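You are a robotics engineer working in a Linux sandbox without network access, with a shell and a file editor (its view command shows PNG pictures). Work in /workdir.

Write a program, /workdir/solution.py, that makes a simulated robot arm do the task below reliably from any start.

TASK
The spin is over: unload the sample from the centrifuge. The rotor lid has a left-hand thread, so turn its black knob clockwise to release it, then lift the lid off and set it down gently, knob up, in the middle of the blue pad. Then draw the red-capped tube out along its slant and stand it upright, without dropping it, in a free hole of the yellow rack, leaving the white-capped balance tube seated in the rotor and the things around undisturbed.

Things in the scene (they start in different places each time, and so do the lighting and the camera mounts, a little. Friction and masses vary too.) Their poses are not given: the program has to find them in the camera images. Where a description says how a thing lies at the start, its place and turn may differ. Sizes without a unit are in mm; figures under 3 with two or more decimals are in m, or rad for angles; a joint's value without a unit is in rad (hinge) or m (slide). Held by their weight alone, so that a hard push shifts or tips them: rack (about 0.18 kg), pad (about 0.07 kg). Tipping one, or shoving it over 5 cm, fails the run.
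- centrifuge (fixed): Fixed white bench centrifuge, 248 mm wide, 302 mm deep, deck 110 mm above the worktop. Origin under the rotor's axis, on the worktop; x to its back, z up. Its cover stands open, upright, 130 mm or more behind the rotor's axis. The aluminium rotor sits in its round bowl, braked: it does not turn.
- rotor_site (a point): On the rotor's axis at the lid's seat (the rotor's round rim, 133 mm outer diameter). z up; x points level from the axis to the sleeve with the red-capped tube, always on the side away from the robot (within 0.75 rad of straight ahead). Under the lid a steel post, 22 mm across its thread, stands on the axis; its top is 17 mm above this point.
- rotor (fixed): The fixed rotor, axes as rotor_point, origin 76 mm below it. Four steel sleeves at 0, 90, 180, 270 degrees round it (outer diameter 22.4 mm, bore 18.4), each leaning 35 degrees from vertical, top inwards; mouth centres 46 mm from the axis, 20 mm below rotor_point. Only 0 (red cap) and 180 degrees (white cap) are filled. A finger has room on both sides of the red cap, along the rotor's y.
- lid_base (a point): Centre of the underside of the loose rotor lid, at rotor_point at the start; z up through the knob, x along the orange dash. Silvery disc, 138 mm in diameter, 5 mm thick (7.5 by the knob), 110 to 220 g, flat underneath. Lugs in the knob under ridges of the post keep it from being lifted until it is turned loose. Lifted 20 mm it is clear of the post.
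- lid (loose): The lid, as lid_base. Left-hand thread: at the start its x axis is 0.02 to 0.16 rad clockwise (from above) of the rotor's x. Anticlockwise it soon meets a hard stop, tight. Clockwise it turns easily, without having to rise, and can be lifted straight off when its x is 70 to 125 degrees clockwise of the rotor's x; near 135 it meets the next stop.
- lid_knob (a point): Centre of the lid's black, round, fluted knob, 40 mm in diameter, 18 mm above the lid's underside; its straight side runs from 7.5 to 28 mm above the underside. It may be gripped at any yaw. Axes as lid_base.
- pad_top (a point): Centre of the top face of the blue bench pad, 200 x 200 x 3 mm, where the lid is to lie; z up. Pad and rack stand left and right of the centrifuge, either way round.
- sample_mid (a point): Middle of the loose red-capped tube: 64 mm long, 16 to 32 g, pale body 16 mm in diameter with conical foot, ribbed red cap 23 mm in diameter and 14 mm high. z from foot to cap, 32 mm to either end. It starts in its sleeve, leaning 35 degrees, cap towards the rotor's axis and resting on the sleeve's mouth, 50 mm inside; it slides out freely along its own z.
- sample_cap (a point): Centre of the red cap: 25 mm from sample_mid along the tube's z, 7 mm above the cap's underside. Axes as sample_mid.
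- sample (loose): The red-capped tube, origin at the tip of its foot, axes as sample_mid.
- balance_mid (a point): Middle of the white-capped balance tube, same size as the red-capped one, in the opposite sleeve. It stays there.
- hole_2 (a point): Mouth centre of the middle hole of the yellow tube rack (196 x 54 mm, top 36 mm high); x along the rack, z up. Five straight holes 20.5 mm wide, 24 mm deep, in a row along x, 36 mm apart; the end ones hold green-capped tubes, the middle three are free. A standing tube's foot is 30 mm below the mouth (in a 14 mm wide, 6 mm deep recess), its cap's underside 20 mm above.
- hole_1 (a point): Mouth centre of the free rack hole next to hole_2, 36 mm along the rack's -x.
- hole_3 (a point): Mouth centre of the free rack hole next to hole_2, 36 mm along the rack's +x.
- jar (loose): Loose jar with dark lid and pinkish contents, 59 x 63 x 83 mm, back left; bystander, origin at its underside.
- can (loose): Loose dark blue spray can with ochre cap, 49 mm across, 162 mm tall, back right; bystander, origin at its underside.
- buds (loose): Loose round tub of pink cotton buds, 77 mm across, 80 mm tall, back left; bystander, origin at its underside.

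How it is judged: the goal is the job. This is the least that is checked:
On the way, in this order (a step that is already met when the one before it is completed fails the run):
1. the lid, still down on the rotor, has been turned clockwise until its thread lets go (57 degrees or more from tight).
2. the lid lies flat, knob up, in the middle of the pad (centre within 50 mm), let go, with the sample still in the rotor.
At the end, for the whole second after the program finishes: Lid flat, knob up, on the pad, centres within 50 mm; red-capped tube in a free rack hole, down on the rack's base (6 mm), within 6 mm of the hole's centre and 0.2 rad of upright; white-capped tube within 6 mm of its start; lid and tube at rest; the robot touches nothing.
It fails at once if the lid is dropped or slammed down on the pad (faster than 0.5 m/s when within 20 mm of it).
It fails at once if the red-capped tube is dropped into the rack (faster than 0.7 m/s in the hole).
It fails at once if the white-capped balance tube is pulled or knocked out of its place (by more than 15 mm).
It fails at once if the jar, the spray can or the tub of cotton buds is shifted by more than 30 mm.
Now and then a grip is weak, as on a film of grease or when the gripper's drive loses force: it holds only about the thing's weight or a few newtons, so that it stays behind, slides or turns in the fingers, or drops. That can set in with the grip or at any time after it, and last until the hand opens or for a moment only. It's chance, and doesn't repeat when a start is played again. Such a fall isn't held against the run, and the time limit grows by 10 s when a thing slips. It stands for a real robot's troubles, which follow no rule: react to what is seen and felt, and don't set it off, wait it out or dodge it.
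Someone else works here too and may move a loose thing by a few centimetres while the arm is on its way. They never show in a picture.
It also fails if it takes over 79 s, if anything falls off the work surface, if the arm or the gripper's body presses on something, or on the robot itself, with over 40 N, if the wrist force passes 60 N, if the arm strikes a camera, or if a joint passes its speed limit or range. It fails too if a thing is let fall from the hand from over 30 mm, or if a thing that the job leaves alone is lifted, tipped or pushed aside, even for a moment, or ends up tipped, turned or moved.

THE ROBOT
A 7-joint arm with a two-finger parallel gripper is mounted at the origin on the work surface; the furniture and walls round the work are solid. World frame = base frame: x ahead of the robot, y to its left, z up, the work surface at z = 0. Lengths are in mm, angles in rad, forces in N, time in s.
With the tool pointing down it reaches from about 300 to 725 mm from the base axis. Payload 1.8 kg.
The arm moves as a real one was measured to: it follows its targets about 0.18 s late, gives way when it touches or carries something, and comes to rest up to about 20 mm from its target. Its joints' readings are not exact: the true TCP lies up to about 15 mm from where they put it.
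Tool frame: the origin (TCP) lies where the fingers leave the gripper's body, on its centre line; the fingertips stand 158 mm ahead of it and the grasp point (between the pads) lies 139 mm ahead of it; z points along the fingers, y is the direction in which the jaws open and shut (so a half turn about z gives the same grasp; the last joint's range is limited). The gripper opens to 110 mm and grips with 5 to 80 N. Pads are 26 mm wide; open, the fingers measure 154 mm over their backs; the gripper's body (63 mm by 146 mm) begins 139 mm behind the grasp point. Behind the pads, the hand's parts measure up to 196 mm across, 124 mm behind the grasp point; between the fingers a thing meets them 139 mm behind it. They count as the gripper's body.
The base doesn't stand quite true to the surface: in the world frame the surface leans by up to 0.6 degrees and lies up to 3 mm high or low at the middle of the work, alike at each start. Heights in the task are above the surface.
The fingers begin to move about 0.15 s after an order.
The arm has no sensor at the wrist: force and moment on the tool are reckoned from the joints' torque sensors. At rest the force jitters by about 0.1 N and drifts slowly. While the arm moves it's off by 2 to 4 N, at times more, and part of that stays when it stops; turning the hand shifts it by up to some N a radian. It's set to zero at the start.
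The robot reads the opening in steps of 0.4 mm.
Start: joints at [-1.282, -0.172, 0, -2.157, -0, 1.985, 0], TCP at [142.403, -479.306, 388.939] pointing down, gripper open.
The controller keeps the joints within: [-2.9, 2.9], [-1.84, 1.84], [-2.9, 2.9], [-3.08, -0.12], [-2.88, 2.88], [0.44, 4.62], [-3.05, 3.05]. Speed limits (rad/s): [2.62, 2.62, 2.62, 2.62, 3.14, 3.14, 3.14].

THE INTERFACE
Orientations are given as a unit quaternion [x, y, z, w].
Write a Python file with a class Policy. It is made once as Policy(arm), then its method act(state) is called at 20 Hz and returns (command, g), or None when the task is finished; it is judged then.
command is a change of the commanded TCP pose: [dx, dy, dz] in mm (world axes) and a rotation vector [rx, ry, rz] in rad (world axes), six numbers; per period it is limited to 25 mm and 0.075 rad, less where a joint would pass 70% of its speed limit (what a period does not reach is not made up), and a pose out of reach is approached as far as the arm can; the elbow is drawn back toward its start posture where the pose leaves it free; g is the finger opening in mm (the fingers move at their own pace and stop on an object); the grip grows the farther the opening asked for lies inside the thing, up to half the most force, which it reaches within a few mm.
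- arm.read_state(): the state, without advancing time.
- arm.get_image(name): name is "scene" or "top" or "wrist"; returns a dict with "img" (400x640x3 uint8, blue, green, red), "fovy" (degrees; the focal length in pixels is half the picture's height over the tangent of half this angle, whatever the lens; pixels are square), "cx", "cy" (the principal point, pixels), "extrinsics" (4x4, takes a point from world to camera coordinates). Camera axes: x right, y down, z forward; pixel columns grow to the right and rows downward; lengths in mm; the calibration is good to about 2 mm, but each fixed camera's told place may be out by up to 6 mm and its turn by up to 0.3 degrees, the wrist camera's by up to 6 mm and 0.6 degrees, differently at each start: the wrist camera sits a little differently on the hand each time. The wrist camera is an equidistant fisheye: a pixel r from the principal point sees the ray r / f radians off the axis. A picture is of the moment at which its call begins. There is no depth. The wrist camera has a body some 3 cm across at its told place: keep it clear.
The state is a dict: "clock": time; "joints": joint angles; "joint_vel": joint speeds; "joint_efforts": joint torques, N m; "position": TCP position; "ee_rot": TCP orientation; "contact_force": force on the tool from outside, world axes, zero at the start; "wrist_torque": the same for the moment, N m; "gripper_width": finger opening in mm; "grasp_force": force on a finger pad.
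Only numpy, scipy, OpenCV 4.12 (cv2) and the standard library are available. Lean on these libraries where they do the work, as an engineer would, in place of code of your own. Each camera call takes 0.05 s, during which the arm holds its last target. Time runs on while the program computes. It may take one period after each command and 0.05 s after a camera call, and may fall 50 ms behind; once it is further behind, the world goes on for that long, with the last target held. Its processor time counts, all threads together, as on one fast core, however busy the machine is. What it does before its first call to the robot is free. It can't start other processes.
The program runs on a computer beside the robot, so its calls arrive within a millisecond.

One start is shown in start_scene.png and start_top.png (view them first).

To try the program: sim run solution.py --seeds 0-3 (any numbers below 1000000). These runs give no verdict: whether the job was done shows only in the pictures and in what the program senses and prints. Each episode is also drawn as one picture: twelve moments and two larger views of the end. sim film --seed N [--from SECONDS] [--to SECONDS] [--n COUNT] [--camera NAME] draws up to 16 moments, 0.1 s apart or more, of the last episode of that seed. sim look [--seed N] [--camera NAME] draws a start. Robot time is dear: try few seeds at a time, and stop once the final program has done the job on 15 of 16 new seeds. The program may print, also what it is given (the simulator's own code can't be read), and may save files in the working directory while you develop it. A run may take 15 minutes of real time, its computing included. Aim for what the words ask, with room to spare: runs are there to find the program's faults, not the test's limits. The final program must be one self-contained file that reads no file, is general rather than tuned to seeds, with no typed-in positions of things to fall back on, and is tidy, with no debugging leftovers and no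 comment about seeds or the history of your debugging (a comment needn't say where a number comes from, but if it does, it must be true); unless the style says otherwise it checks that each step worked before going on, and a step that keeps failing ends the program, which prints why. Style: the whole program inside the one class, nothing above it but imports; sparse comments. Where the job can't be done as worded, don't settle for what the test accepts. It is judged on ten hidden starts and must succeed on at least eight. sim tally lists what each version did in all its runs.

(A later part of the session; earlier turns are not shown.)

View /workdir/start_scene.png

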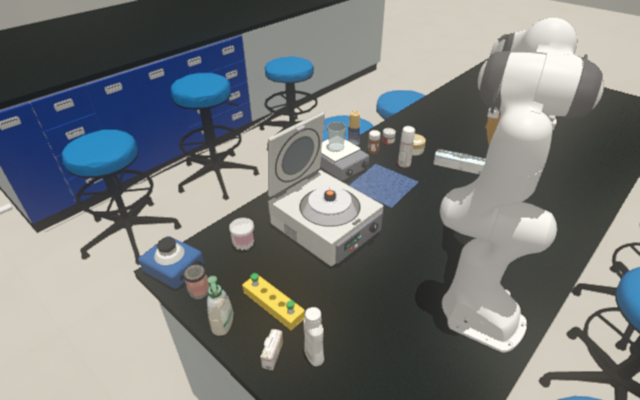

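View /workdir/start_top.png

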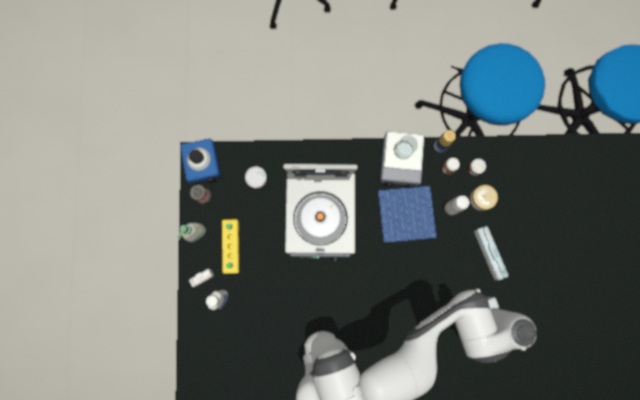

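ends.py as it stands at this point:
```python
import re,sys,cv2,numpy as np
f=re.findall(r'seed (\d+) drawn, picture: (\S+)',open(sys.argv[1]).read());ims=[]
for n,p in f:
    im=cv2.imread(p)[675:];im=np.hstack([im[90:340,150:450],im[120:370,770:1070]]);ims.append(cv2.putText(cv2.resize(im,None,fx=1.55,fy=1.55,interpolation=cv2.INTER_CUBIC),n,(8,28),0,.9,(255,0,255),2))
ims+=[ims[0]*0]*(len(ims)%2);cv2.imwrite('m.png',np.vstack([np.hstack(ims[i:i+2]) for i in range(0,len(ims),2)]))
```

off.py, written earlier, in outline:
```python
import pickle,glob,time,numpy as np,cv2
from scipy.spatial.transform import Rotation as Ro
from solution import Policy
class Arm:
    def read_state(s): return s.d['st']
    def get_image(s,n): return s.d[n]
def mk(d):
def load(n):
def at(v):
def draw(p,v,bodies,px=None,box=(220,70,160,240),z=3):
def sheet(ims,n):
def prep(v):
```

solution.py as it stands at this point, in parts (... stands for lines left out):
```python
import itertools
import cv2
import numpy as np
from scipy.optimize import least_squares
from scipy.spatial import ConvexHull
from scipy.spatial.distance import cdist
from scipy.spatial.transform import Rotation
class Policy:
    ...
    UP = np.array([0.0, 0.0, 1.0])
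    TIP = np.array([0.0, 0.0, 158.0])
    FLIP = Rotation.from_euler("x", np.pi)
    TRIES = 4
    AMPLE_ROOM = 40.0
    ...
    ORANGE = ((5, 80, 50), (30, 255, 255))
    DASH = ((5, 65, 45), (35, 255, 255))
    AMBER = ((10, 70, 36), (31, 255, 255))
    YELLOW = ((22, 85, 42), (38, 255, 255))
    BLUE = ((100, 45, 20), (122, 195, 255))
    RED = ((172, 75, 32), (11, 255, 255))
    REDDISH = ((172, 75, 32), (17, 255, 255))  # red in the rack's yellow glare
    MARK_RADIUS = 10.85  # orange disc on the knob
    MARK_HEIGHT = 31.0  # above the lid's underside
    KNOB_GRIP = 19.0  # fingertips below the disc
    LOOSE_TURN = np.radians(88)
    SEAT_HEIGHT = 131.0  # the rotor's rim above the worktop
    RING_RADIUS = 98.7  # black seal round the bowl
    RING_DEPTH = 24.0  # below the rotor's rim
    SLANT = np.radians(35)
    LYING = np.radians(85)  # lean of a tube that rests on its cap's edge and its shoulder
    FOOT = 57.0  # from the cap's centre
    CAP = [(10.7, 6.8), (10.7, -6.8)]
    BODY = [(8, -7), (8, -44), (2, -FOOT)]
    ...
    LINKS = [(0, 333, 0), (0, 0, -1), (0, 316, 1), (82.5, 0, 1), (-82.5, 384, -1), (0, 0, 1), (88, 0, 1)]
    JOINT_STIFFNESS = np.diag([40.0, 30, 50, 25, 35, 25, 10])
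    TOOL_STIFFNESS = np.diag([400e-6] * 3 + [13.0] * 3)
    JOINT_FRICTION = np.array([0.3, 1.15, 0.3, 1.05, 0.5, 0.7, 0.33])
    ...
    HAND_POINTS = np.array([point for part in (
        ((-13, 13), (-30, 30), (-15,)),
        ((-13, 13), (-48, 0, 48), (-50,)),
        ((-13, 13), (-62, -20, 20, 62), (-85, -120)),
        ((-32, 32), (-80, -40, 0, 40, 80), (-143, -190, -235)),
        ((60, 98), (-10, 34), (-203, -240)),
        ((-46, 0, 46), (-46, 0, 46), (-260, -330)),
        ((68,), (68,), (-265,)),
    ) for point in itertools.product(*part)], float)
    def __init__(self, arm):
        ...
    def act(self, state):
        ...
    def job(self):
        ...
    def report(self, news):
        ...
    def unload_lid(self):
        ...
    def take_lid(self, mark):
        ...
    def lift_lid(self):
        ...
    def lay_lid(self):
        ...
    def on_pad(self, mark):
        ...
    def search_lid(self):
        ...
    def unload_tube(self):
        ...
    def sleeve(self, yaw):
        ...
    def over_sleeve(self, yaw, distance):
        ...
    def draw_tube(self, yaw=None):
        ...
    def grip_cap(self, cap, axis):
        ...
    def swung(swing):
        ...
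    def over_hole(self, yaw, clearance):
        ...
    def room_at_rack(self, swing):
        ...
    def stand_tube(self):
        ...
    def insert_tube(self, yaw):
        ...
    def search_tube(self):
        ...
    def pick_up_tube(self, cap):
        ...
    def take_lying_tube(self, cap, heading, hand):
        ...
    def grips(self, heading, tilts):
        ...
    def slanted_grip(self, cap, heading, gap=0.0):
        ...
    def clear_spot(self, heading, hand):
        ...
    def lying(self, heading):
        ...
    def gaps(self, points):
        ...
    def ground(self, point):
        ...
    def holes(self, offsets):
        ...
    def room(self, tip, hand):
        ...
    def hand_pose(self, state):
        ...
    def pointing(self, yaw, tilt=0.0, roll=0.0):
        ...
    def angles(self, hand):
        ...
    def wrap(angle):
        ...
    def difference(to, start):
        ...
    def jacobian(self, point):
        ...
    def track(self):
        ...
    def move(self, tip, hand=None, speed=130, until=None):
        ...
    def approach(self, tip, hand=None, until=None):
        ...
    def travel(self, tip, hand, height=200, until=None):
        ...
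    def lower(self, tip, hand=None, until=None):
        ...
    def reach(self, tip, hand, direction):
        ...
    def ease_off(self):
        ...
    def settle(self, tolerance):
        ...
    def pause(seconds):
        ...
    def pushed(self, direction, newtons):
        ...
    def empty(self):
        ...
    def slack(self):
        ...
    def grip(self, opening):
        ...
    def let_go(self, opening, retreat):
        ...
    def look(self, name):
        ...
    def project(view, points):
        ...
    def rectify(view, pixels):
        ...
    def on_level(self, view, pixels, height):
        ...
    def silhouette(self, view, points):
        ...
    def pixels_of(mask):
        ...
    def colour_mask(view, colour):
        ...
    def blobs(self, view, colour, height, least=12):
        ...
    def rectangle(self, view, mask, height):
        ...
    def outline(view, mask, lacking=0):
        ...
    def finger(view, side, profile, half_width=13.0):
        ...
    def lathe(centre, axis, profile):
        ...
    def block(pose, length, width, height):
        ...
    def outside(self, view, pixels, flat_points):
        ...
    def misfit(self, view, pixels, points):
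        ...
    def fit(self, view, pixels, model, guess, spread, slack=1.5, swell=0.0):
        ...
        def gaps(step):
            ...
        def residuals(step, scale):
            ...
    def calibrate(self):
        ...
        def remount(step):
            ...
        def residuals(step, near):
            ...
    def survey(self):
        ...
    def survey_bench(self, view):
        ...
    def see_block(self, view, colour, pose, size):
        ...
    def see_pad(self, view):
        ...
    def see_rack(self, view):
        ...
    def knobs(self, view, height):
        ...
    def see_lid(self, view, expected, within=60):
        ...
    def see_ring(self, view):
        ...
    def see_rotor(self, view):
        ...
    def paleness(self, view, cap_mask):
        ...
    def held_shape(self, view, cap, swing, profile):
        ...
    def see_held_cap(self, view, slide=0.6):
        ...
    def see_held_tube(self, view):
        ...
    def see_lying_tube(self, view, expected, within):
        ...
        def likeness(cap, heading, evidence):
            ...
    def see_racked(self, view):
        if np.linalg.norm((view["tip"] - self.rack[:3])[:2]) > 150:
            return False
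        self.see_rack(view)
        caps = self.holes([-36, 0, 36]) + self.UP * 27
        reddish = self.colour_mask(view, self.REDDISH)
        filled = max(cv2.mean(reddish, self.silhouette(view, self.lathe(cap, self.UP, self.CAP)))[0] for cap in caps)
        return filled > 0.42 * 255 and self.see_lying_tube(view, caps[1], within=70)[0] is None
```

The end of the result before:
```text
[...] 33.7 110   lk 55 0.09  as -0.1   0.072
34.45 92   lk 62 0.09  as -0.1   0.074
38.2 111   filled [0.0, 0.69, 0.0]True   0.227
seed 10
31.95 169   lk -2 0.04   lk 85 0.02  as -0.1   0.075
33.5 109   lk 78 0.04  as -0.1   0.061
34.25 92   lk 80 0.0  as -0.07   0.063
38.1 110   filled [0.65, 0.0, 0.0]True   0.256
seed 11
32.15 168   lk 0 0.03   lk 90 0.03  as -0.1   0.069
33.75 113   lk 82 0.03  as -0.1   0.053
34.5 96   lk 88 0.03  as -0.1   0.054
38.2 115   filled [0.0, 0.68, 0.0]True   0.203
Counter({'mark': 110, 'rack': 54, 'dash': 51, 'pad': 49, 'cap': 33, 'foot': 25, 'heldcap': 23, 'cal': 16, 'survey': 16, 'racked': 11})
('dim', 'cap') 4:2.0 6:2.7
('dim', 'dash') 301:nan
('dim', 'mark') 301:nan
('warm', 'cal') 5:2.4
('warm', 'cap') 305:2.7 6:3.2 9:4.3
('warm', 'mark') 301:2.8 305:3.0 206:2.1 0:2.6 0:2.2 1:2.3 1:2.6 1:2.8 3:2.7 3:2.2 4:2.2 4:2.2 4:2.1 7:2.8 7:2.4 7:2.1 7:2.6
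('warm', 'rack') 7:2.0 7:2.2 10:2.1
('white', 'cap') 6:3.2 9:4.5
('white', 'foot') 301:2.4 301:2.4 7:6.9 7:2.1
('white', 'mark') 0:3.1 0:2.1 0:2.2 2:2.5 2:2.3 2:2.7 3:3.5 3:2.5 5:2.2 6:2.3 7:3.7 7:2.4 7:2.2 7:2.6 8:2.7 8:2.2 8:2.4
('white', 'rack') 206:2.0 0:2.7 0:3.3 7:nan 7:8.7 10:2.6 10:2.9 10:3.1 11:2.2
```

```bash
cd /workdir && sed -i 's/filled > 0.42 \* 255/filled > 0.35 * 255/' solution.py && awk 'length>120' solution.py; sim run solution.py --seeds 400-407 | tee o1.txt | grep -v drawn; python3 ends.py o1.txt
```

View /workdir/m.png

```text
seed 400: ran (39.26 s, 0.06 s of it while the program computed)
  peaks (forces smoothed over 0.04 s; joint_speed as a share of its limit): {'wrist_N': 7.63, 'joint_speed': 0.64}
  printed:
    37.9 s: the lid is on the pad and the tube is in the rack.
seed 401: ran (41.77 s, 0.07 s of it while the program computed)
  peaks (forces smoothed over 0.04 s; joint_speed as a share of its limit): {'wrist_N': 9.04, 'joint_speed': 0.48}; upsets: ['pad was moved 19 mm at 14.2 s']
  printed:
    40.4 s: the lid is on the pad and the tube is in the rack.
seed 402: ran (40.75 s)
  peaks (forces smoothed over 0.04 s; joint_speed as a share of its limit): {'wrist_N': 7.52, 'joint_speed': 0.43}; upsets: ['pad was moved 20 mm at 12.4 s']
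  printed:
    39.4 s: the lid is on the pad and the tube is in the rack.
seed 403: ran (40.32 s, 0.07 s of it while the program computed)
  peaks (forces smoothed over 0.04 s; joint_speed as a share of its limit): {'wrist_N': 5.03, 'joint_speed': 0.52}; upsets: ['pad was moved 28 mm at 10.9 s']
  printed:
    38.9 s: the lid is on the pad and the tube is in the rack.
seed 404: ran (38.95 s, 0.05 s of it while the program computed)
  peaks (forces smoothed over 0.04 s; joint_speed as a share of its limit): {'wrist_N': 5.83, 'joint_speed': 0.43}; upsets: ['pad was moved 27 mm at 11.0 s']
  printed:
    37.5 s: the lid is on the pad and the tube is in the rack.
seed 405: ran (40.91 s, 0.06 s of it while the program computed)
  peaks (forces smoothed over 0.04 s; joint_speed as a share of its limit): {'wrist_N': 6.12, 'joint_speed': 0.45}
  printed:
    39.5 s: the lid is on the pad and the tube is in the rack.
seed 406: ran (40.1 s, 0.05 s of it while the program computed)
  peaks (forces smoothed over 0.04 s; joint_speed as a share of its limit): {'wrist_N': 7.03, 'joint_speed': 0.59}
  printed:
    38.7 s: the lid is on the pad and the tube is in the rack.
seed 407: ran (40.97 s, 0.07 s of it while the program computed)
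  peaks (forces smoothed over 0.04 s; joint_speed as a share of its limit): {'wrist_N': 6.46, 'joint_speed': 0.54}
  printed:
    39.5 s: the lid is on the pad and the tube is in the rack.
8 run
```

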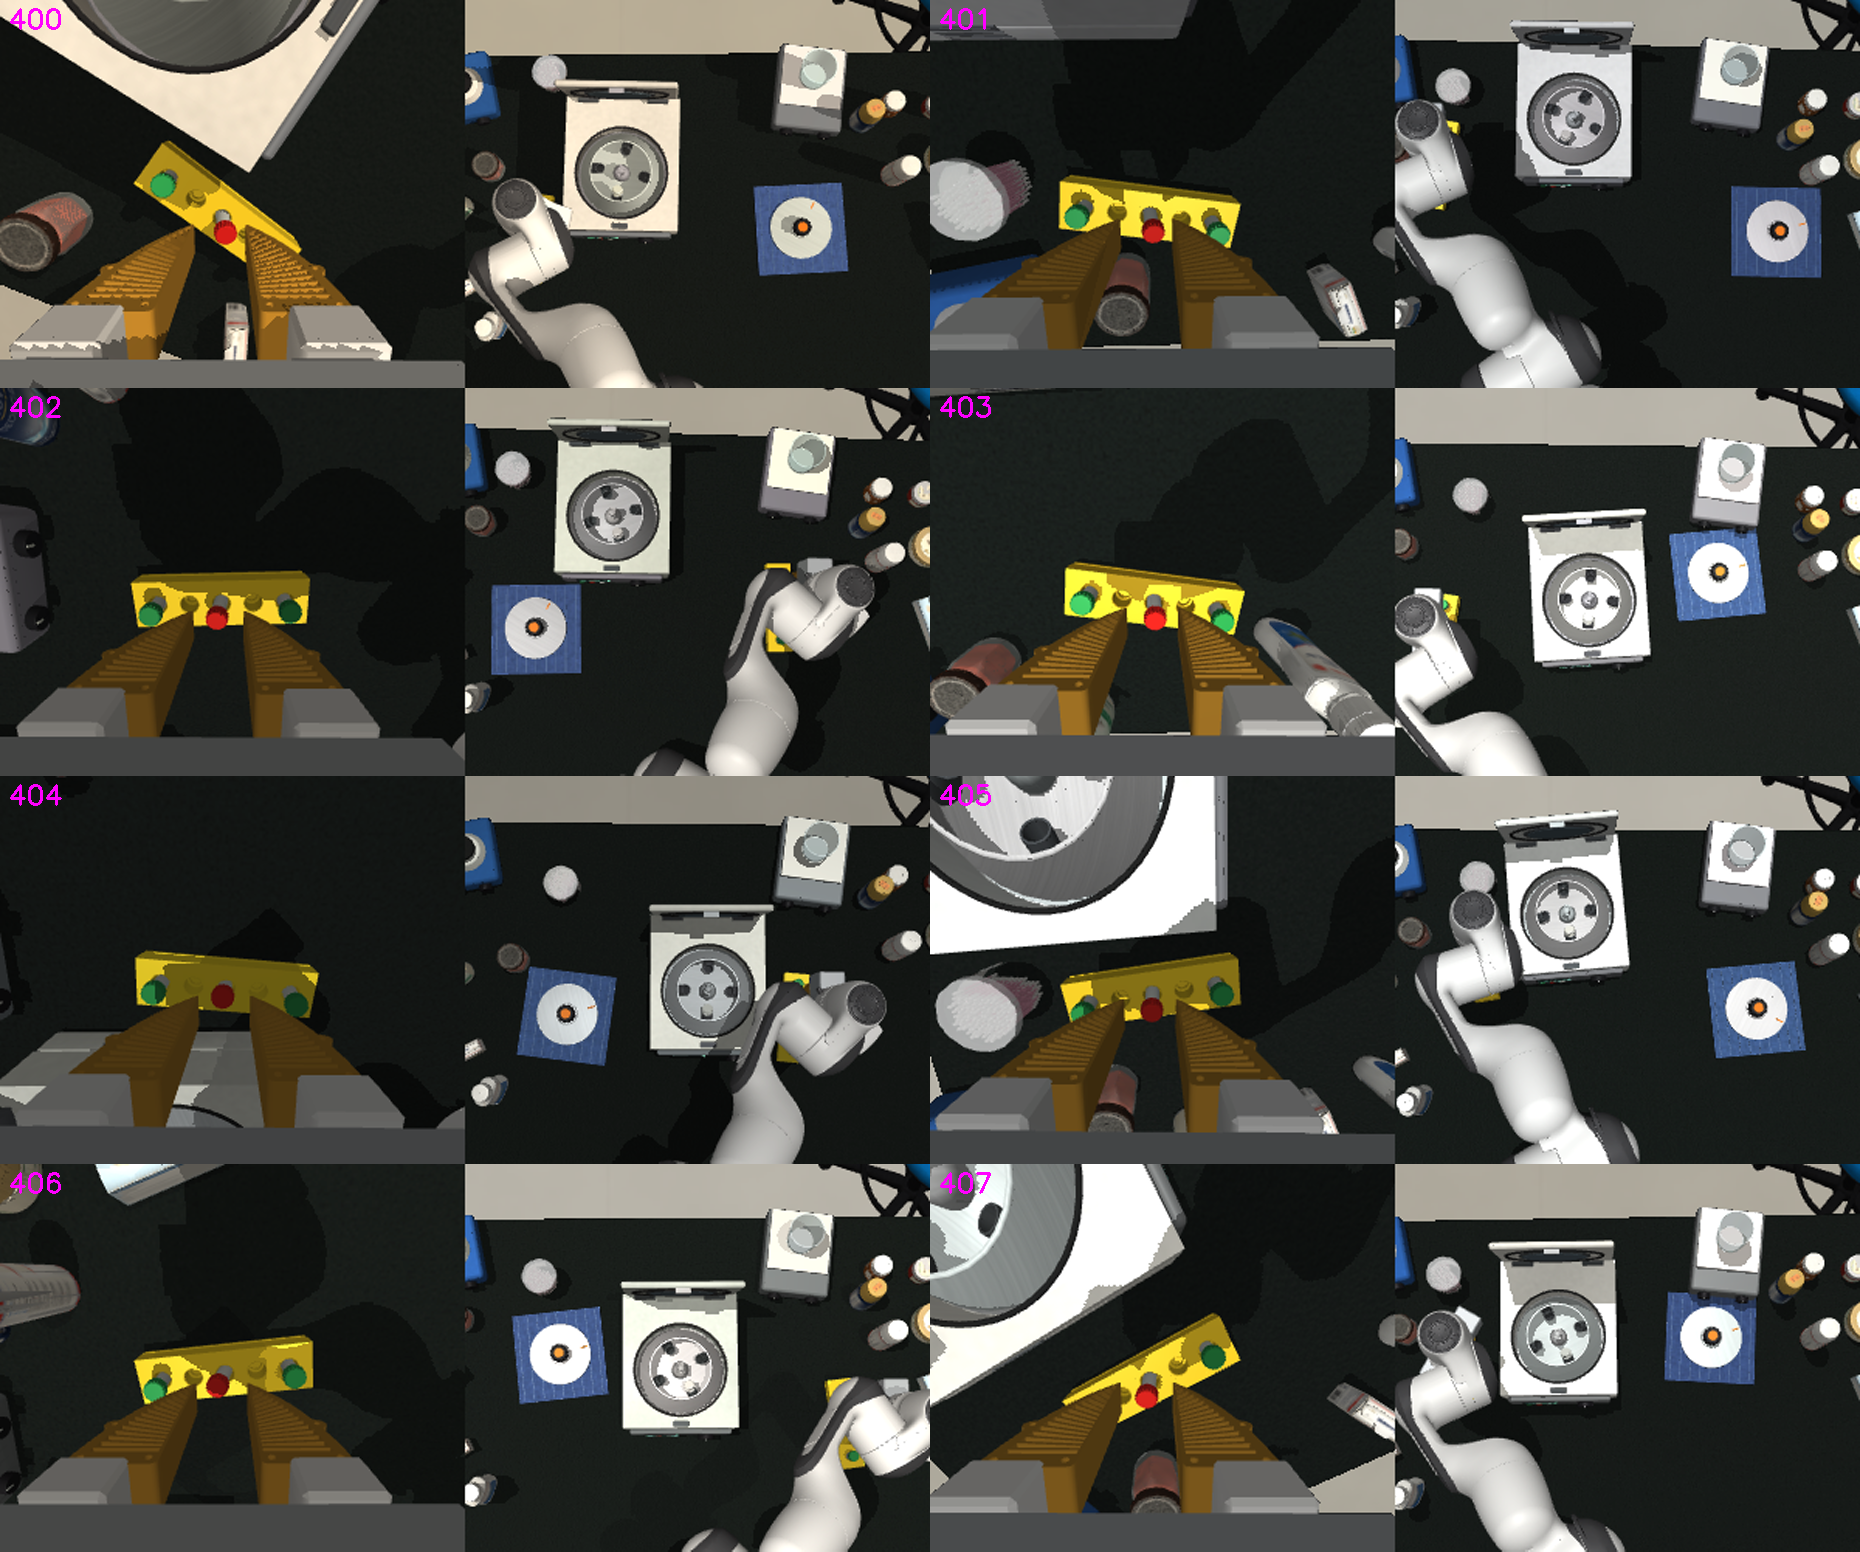

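```bash
cd /workdir && sim run solution.py --seeds 408-415 | tee o2.txt | grep -v drawn; python3 ends.py o2.txt
```

View /workdir/m.png

```bash
cd /workdir && cat > t15.py <<'E'
from off import *
import sys
for n in sys.argv[1:]:
  log,pics=load(n)
  for v in pics:
    if v['tag'][:5]=='stand' and v['cam']=='wrist' and v['width']>30:
        p=at(v);p.see_rack(v);caps=p.holes([-36,0,36])+p.UP*27
        for b in p.blobs(v,p.REDDISH,caps[0,2],least=100):
            i=np.argmin(np.linalg.norm(caps-b['place'],axis=1))
            if np.linalg.norm(caps[i]-b['place'])<13:
                c,s=p.fit(v,p.outline(v,b['mask'],lacking=1),lambda x:p.lathe(x,p.UP,p.CAP),caps[i],[8,8,.1])
                d=np.linalg.norm((c-caps[i])[:2]);print(n,c-caps[i],round(s,2),'offset %.1f lean %.2f..%.2f'%(d,max(d-2.25,0)/27,d/57))
E
python3 t15.py 301 206 0 1 2 5 6 7 9 10 11; sim tally | tail -25
```

```text
seed 408: ran (39.03 s, 0.08 s of it while the program computed)
  peaks (forces smoothed over 0.04 s; joint_speed as a share of its limit): {'wrist_N': 6.95, 'joint_speed': 0.52}; upsets: ['pad was moved 26 mm at 10.9 s']
  printed:
    37.6 s: the lid is on the pad and the tube is in the rack.
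seed 409: ran (49.4 s)
  peaks (forces smoothed over 0.04 s; joint_speed as a share of its limit): {'wrist_N': 38.22, 'joint_speed': 0.49}
  printed:
    22.7 s: the lid does not lie in the middle of the pad.
    48.0 s: the lid is on the pad and the tube is in the rack.
seed 410: ran (41.0 s)
  peaks (forces smoothed over 0.04 s; joint_speed as a share of its limit): {'wrist_N': 5.69, 'joint_speed': 0.57}
  printed:
    39.6 s: the lid is on the pad and the tube is in the rack.
seed 411: ran (39.91 s, 0.06 s of it while the program computed)
  peaks (forces smoothed over 0.04 s; joint_speed as a share of its limit): {'wrist_N': 6.94, 'joint_speed': 0.43}; upsets: ['pad was moved 29 mm at 12.7 s']
  printed:
    38.5 s: the lid is on the pad and the tube is in the rack.
seed 412: ran (38.83 s, 0.08 s of it while the program computed)
  peaks (forces smoothed over 0.04 s; joint_speed as a share of its limit): {'wrist_N': 7.07, 'joint_speed': 0.44}
  printed:
    37.4 s: the lid is on the pad and the tube is in the rack.
seed 413: ran (39.13 s, 0.07 s of it while the program computed)
  peaks (forces smoothed over 0.04 s; joint_speed as a share of its limit): {'wrist_N': 6.9, 'joint_speed': 0.53}; upsets: ['pad was moved 29 mm at 11.5 s']
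  printed:
    37.7 s: the lid is on the pad and the tube is in the rack.
seed 414: ran (39.92 s, 0.07 s of it while the program computed)
  peaks (forces smoothed over 0.04 s; joint_speed as a share of its limit): {'wrist_N': 5.3, 'joint_speed': 0.45}
  printed:
    38.5 s: the lid is on the pad and the tube is in the rack.
seed 415: ran (40.68 s, 0.07 s of it while the program computed)
  peaks (forces smoothed over 0.04 s; joint_speed as a share of its limit): {'wrist_N': 7.34, 'joint_speed': 0.59}
  printed:
    39.2 s: the lid is on the pad and the tube is in the rack.
8 run
```

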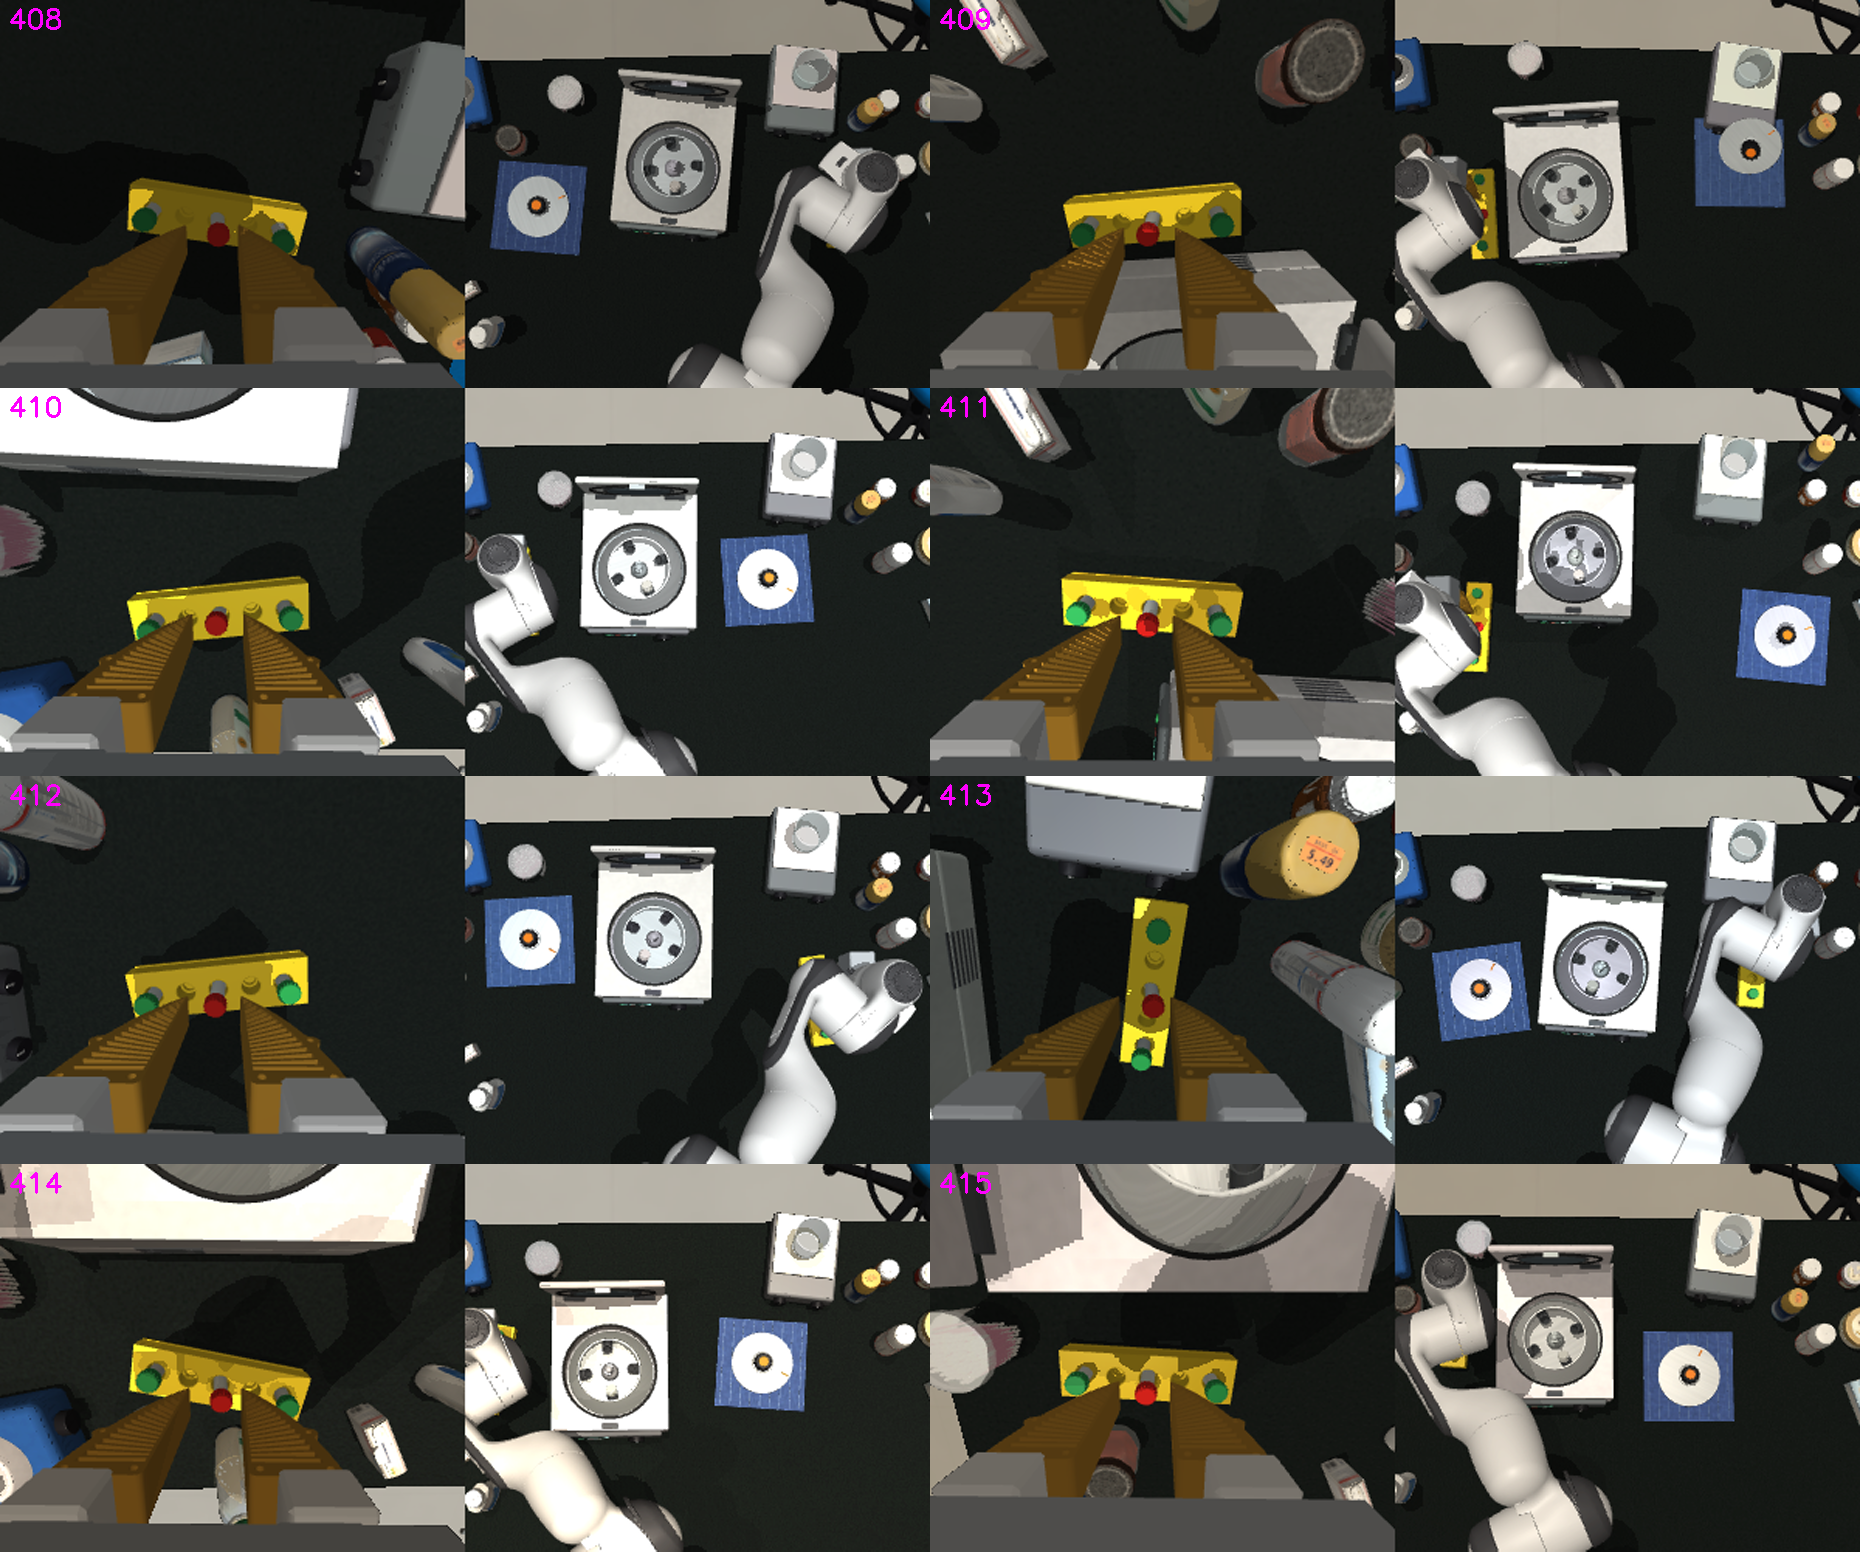

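```text
301 [ 2.64 -0.66  0.02] 0.67 offset 2.7 lean 0.02..0.05
206 [-0.4   6.84  0.01] 0.99 offset 6.9 lean 0.17..0.12
0 [-6.35  4.12 -0.01] 0.99 offset 7.6 lean 0.20..0.13
1 [-1.55  5.77  0.01] 1.0 offset 6.0 lean 0.14..0.10
2 [-5.95  4.12 -0.01] 1.0 offset 7.2 lean 0.18..0.13
5 [-8.21  0.01 -0.01] 1.0 offset 8.2 lean 0.22..0.14
6 [-0.57 -3.53 -0.  ] 1.0 offset 3.6 lean 0.05..0.06
7 [ 2.09 -2.46 -0.  ] 1.0 offset 3.2 lean 0.04..0.06
9 [-3.74  4.86  0.01] 1.0 offset 6.1 lean 0.14..0.11
10 [-7.11  2.21 -0.  ] 1.0 offset 7.4 lean 0.19..0.13
11 [-4.82 -3.73 -0.  ] 1.0 offset 6.1 lean 0.14..0.11
versions 1-4: 7 runs
version 5, p2.py: 2 runs, on seeds 0-1; peak wrist force 2 N, highest fall 0 mm, largest shift of a thing to be left alone 0 mm
version 6, dev.py: 8 runs, on seeds 3-10; peak wrist force 30 N, highest fall 36 mm, largest shift of a thing to be left alone 0 mm
version 7, dev.py: 4 runs, on seeds 1,6,9,11; peak wrist force 8 N, highest fall 0 mm, largest shift of a thing to be left alone 0 mm
version 8, dev.py: 4 runs, on seeds 3-5,7; peak wrist force 17 N, highest fall 143 mm, largest shift of a thing to be left alone 0 mm
version 9, dev.py: 4 runs, on seeds 3,5,7-8; peak wrist force 10 N, highest fall 126 mm, largest shift of a thing to be left alone 0 mm
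version 10, solution.py: 8 runs, on seeds 100-107; peak wrist force 7 N, highest fall 0 mm, largest shift of a thing to be left alone 0 mm
version 11, dev.py: 1 runs, on seeds 106; peak wrist force 6 N, highest fall 0 mm, largest shift of a thing to be left alone 0 mm
version 12, solution.py: 9 runs, on seeds 106,200-207; peak wrist force 8 N, highest fall 0 mm, largest shift of a thing to be left alone 0 mm
version 13, dev.py: 1 runs, on seeds 206; peak wrist force 6 N, highest fall 0 mm, largest shift of a thing to be left alone 0 mm
version 14, solution.py: 8 runs, on seeds 300-307; peak wrist force 8 N, highest fall 0 mm, largest shift of a thing to be left alone 0 mm
version 15, dev.py: 2 runs, on seeds 301,305; peak wrist force 8 N, highest fall 0 mm, largest shift of a thing to be left alone 0 mm
version 16, solution.py as it stands: 16 runs, on seeds 400-415; peak wrist force 38 N, highest fall 0 mm, largest shift of a thing to be left alone 0 mm
```

```bash
cd /workdir && sim film --seed 409 --from 12 --to 27 --n 16 --camera wrist; sim film --seed 409 --from 10 --to 32 --n 12 --camera top; grep -A6 'seed 409' o2.txt
```

```text
picture: /workdir/pics/part_1_409.png
picture: /workdir/pics/part_2_409.png
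seed 409: ran (49.4 s)
  peaks (forces smoothed over 0.04 s; joint_speed as a share of its limit): {'wrist_N': 38.22, 'joint_speed': 0.49}
  printed:
    22.7 s: the lid does not lie in the middle of the pad.
    48.0 s: the lid is on the pad and the tube is in the rack.
seed 410: ran (41.0 s)
  peaks (forces smoothed over 0.04 s; joint_speed as a share of its limit): {'wrist_N': 5.69, 'joint_speed': 0.57}
--
seed 409 drawn, picture: /workdir/pics/film_74_409.png
seed 410 drawn, picture: /workdir/pics/film_74_410.png
seed 411 drawn, picture: /workdir/pics/film_74_411.png
seed 412 drawn, picture: /workdir/pics/film_74_412.png
seed 413 drawn, picture: /workdir/pics/film_74_413.png
seed 414 drawn, picture: /workdir/pics/film_74_414.png
seed 415 drawn, picture: /workdir/pics/film_74_415.png
```

View /workdir/pics/part_1_409.png

View /workdir/pics/part_2_409.png

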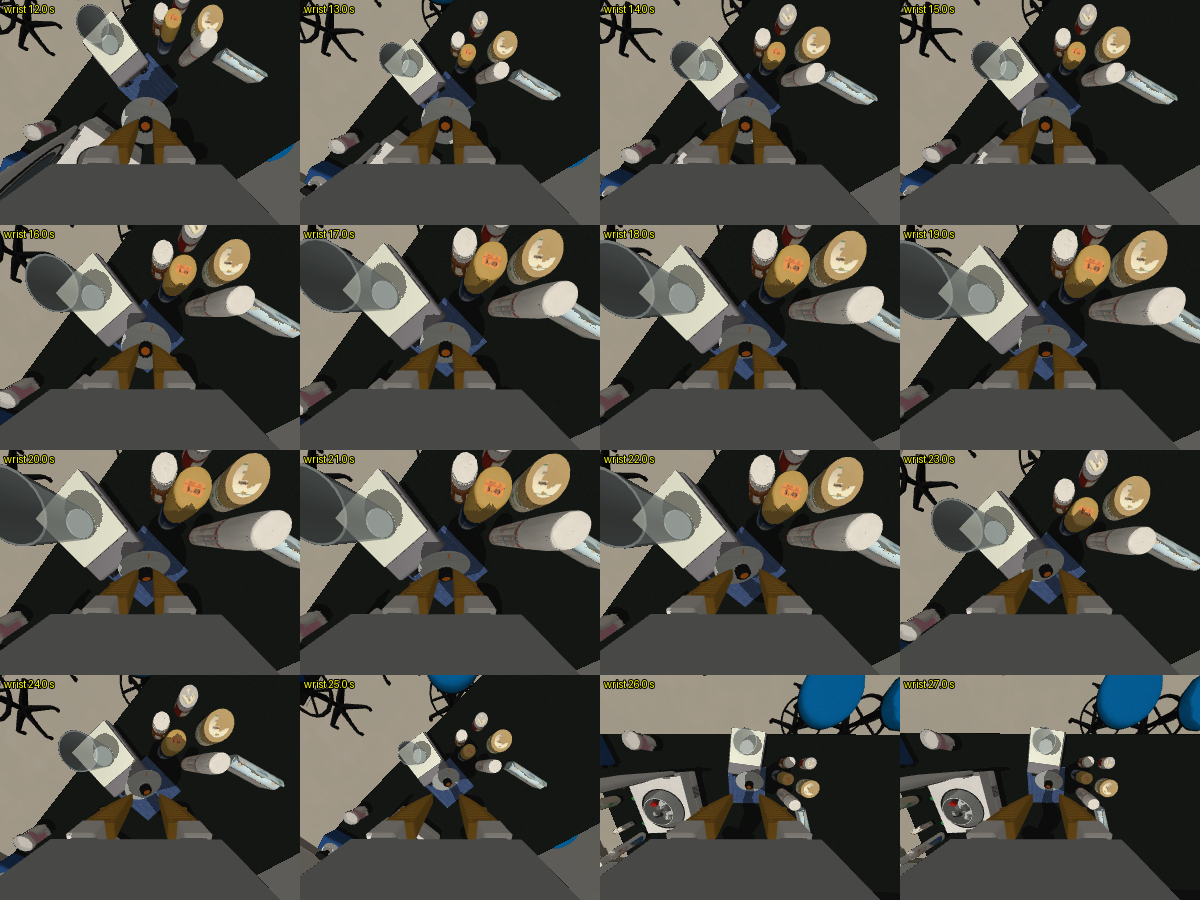

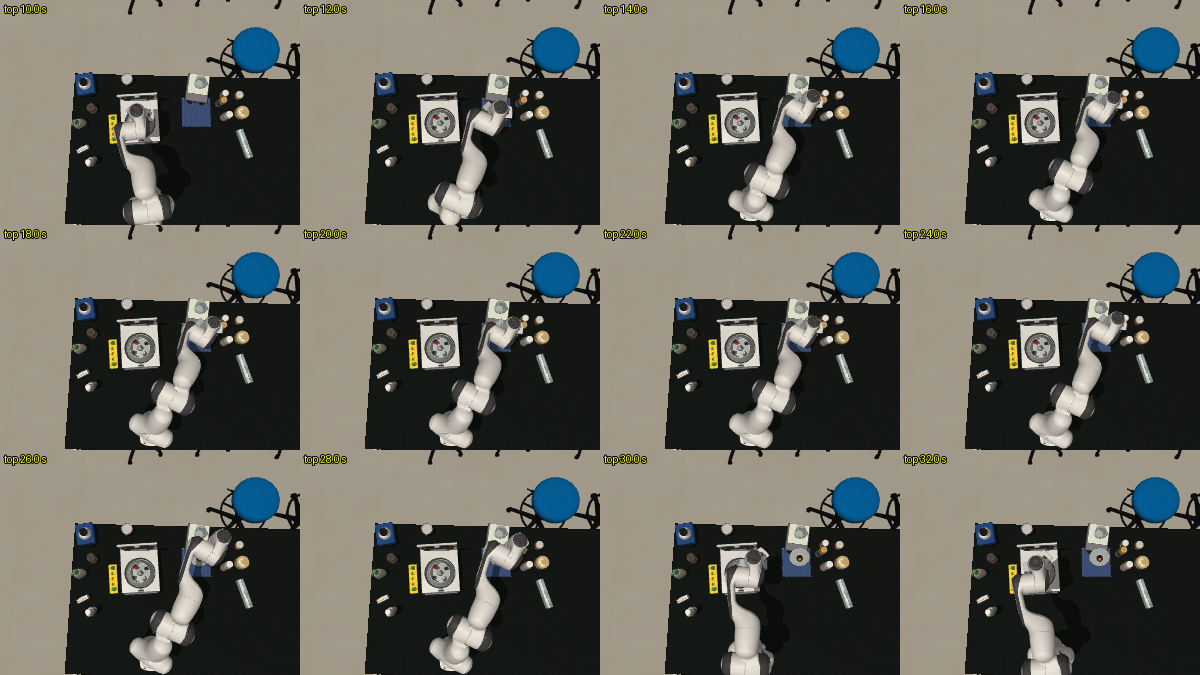

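```bash
cd /workdir && python3 - <<'E'
import numpy as np,ast
from scipy.optimize import least_squares
P=np.array([(2.64,-.66),(-.4,6.84),(-6.35,4.12),(-1.55,5.77),(-5.95,4.12),(-8.21,.01),(-.57,-3.53),(2.09,-2.46),(-3.74,4.86),(-7.11,2.21),(-4.82,-3.73)])
r=least_squares(lambda x:np.linalg.norm(P-x[:2],axis=1)-x[2],[0,0,5]);print(r.x,r.fun.std(),'lean',(r.x[2]-2.25)/27)
print([type(n).__name__ for n in ast.parse(open('solution.py').read()).body])
E
grep -nE 'seed|open\(|pickle|imwrite|TODO' solution.py; grep -c 'print(' solution.py; wc -l solution.py; sim tally | tail -1
```

```text
[-2.24757248  0.83520151  5.21012108] 0.5346497388383713 lean 0.10963411416782842
['Import', 'Import', 'Import', 'ImportFrom', 'ImportFrom', 'ImportFrom', 'ImportFrom', 'ClassDef']
2
963 solution.py
version 16, solution.py as it stands: 16 runs, on seeds 400-415; peak wrist force 38 N, highest fall 0 mm, largest shift of a thing to be left alone 0 mm
```

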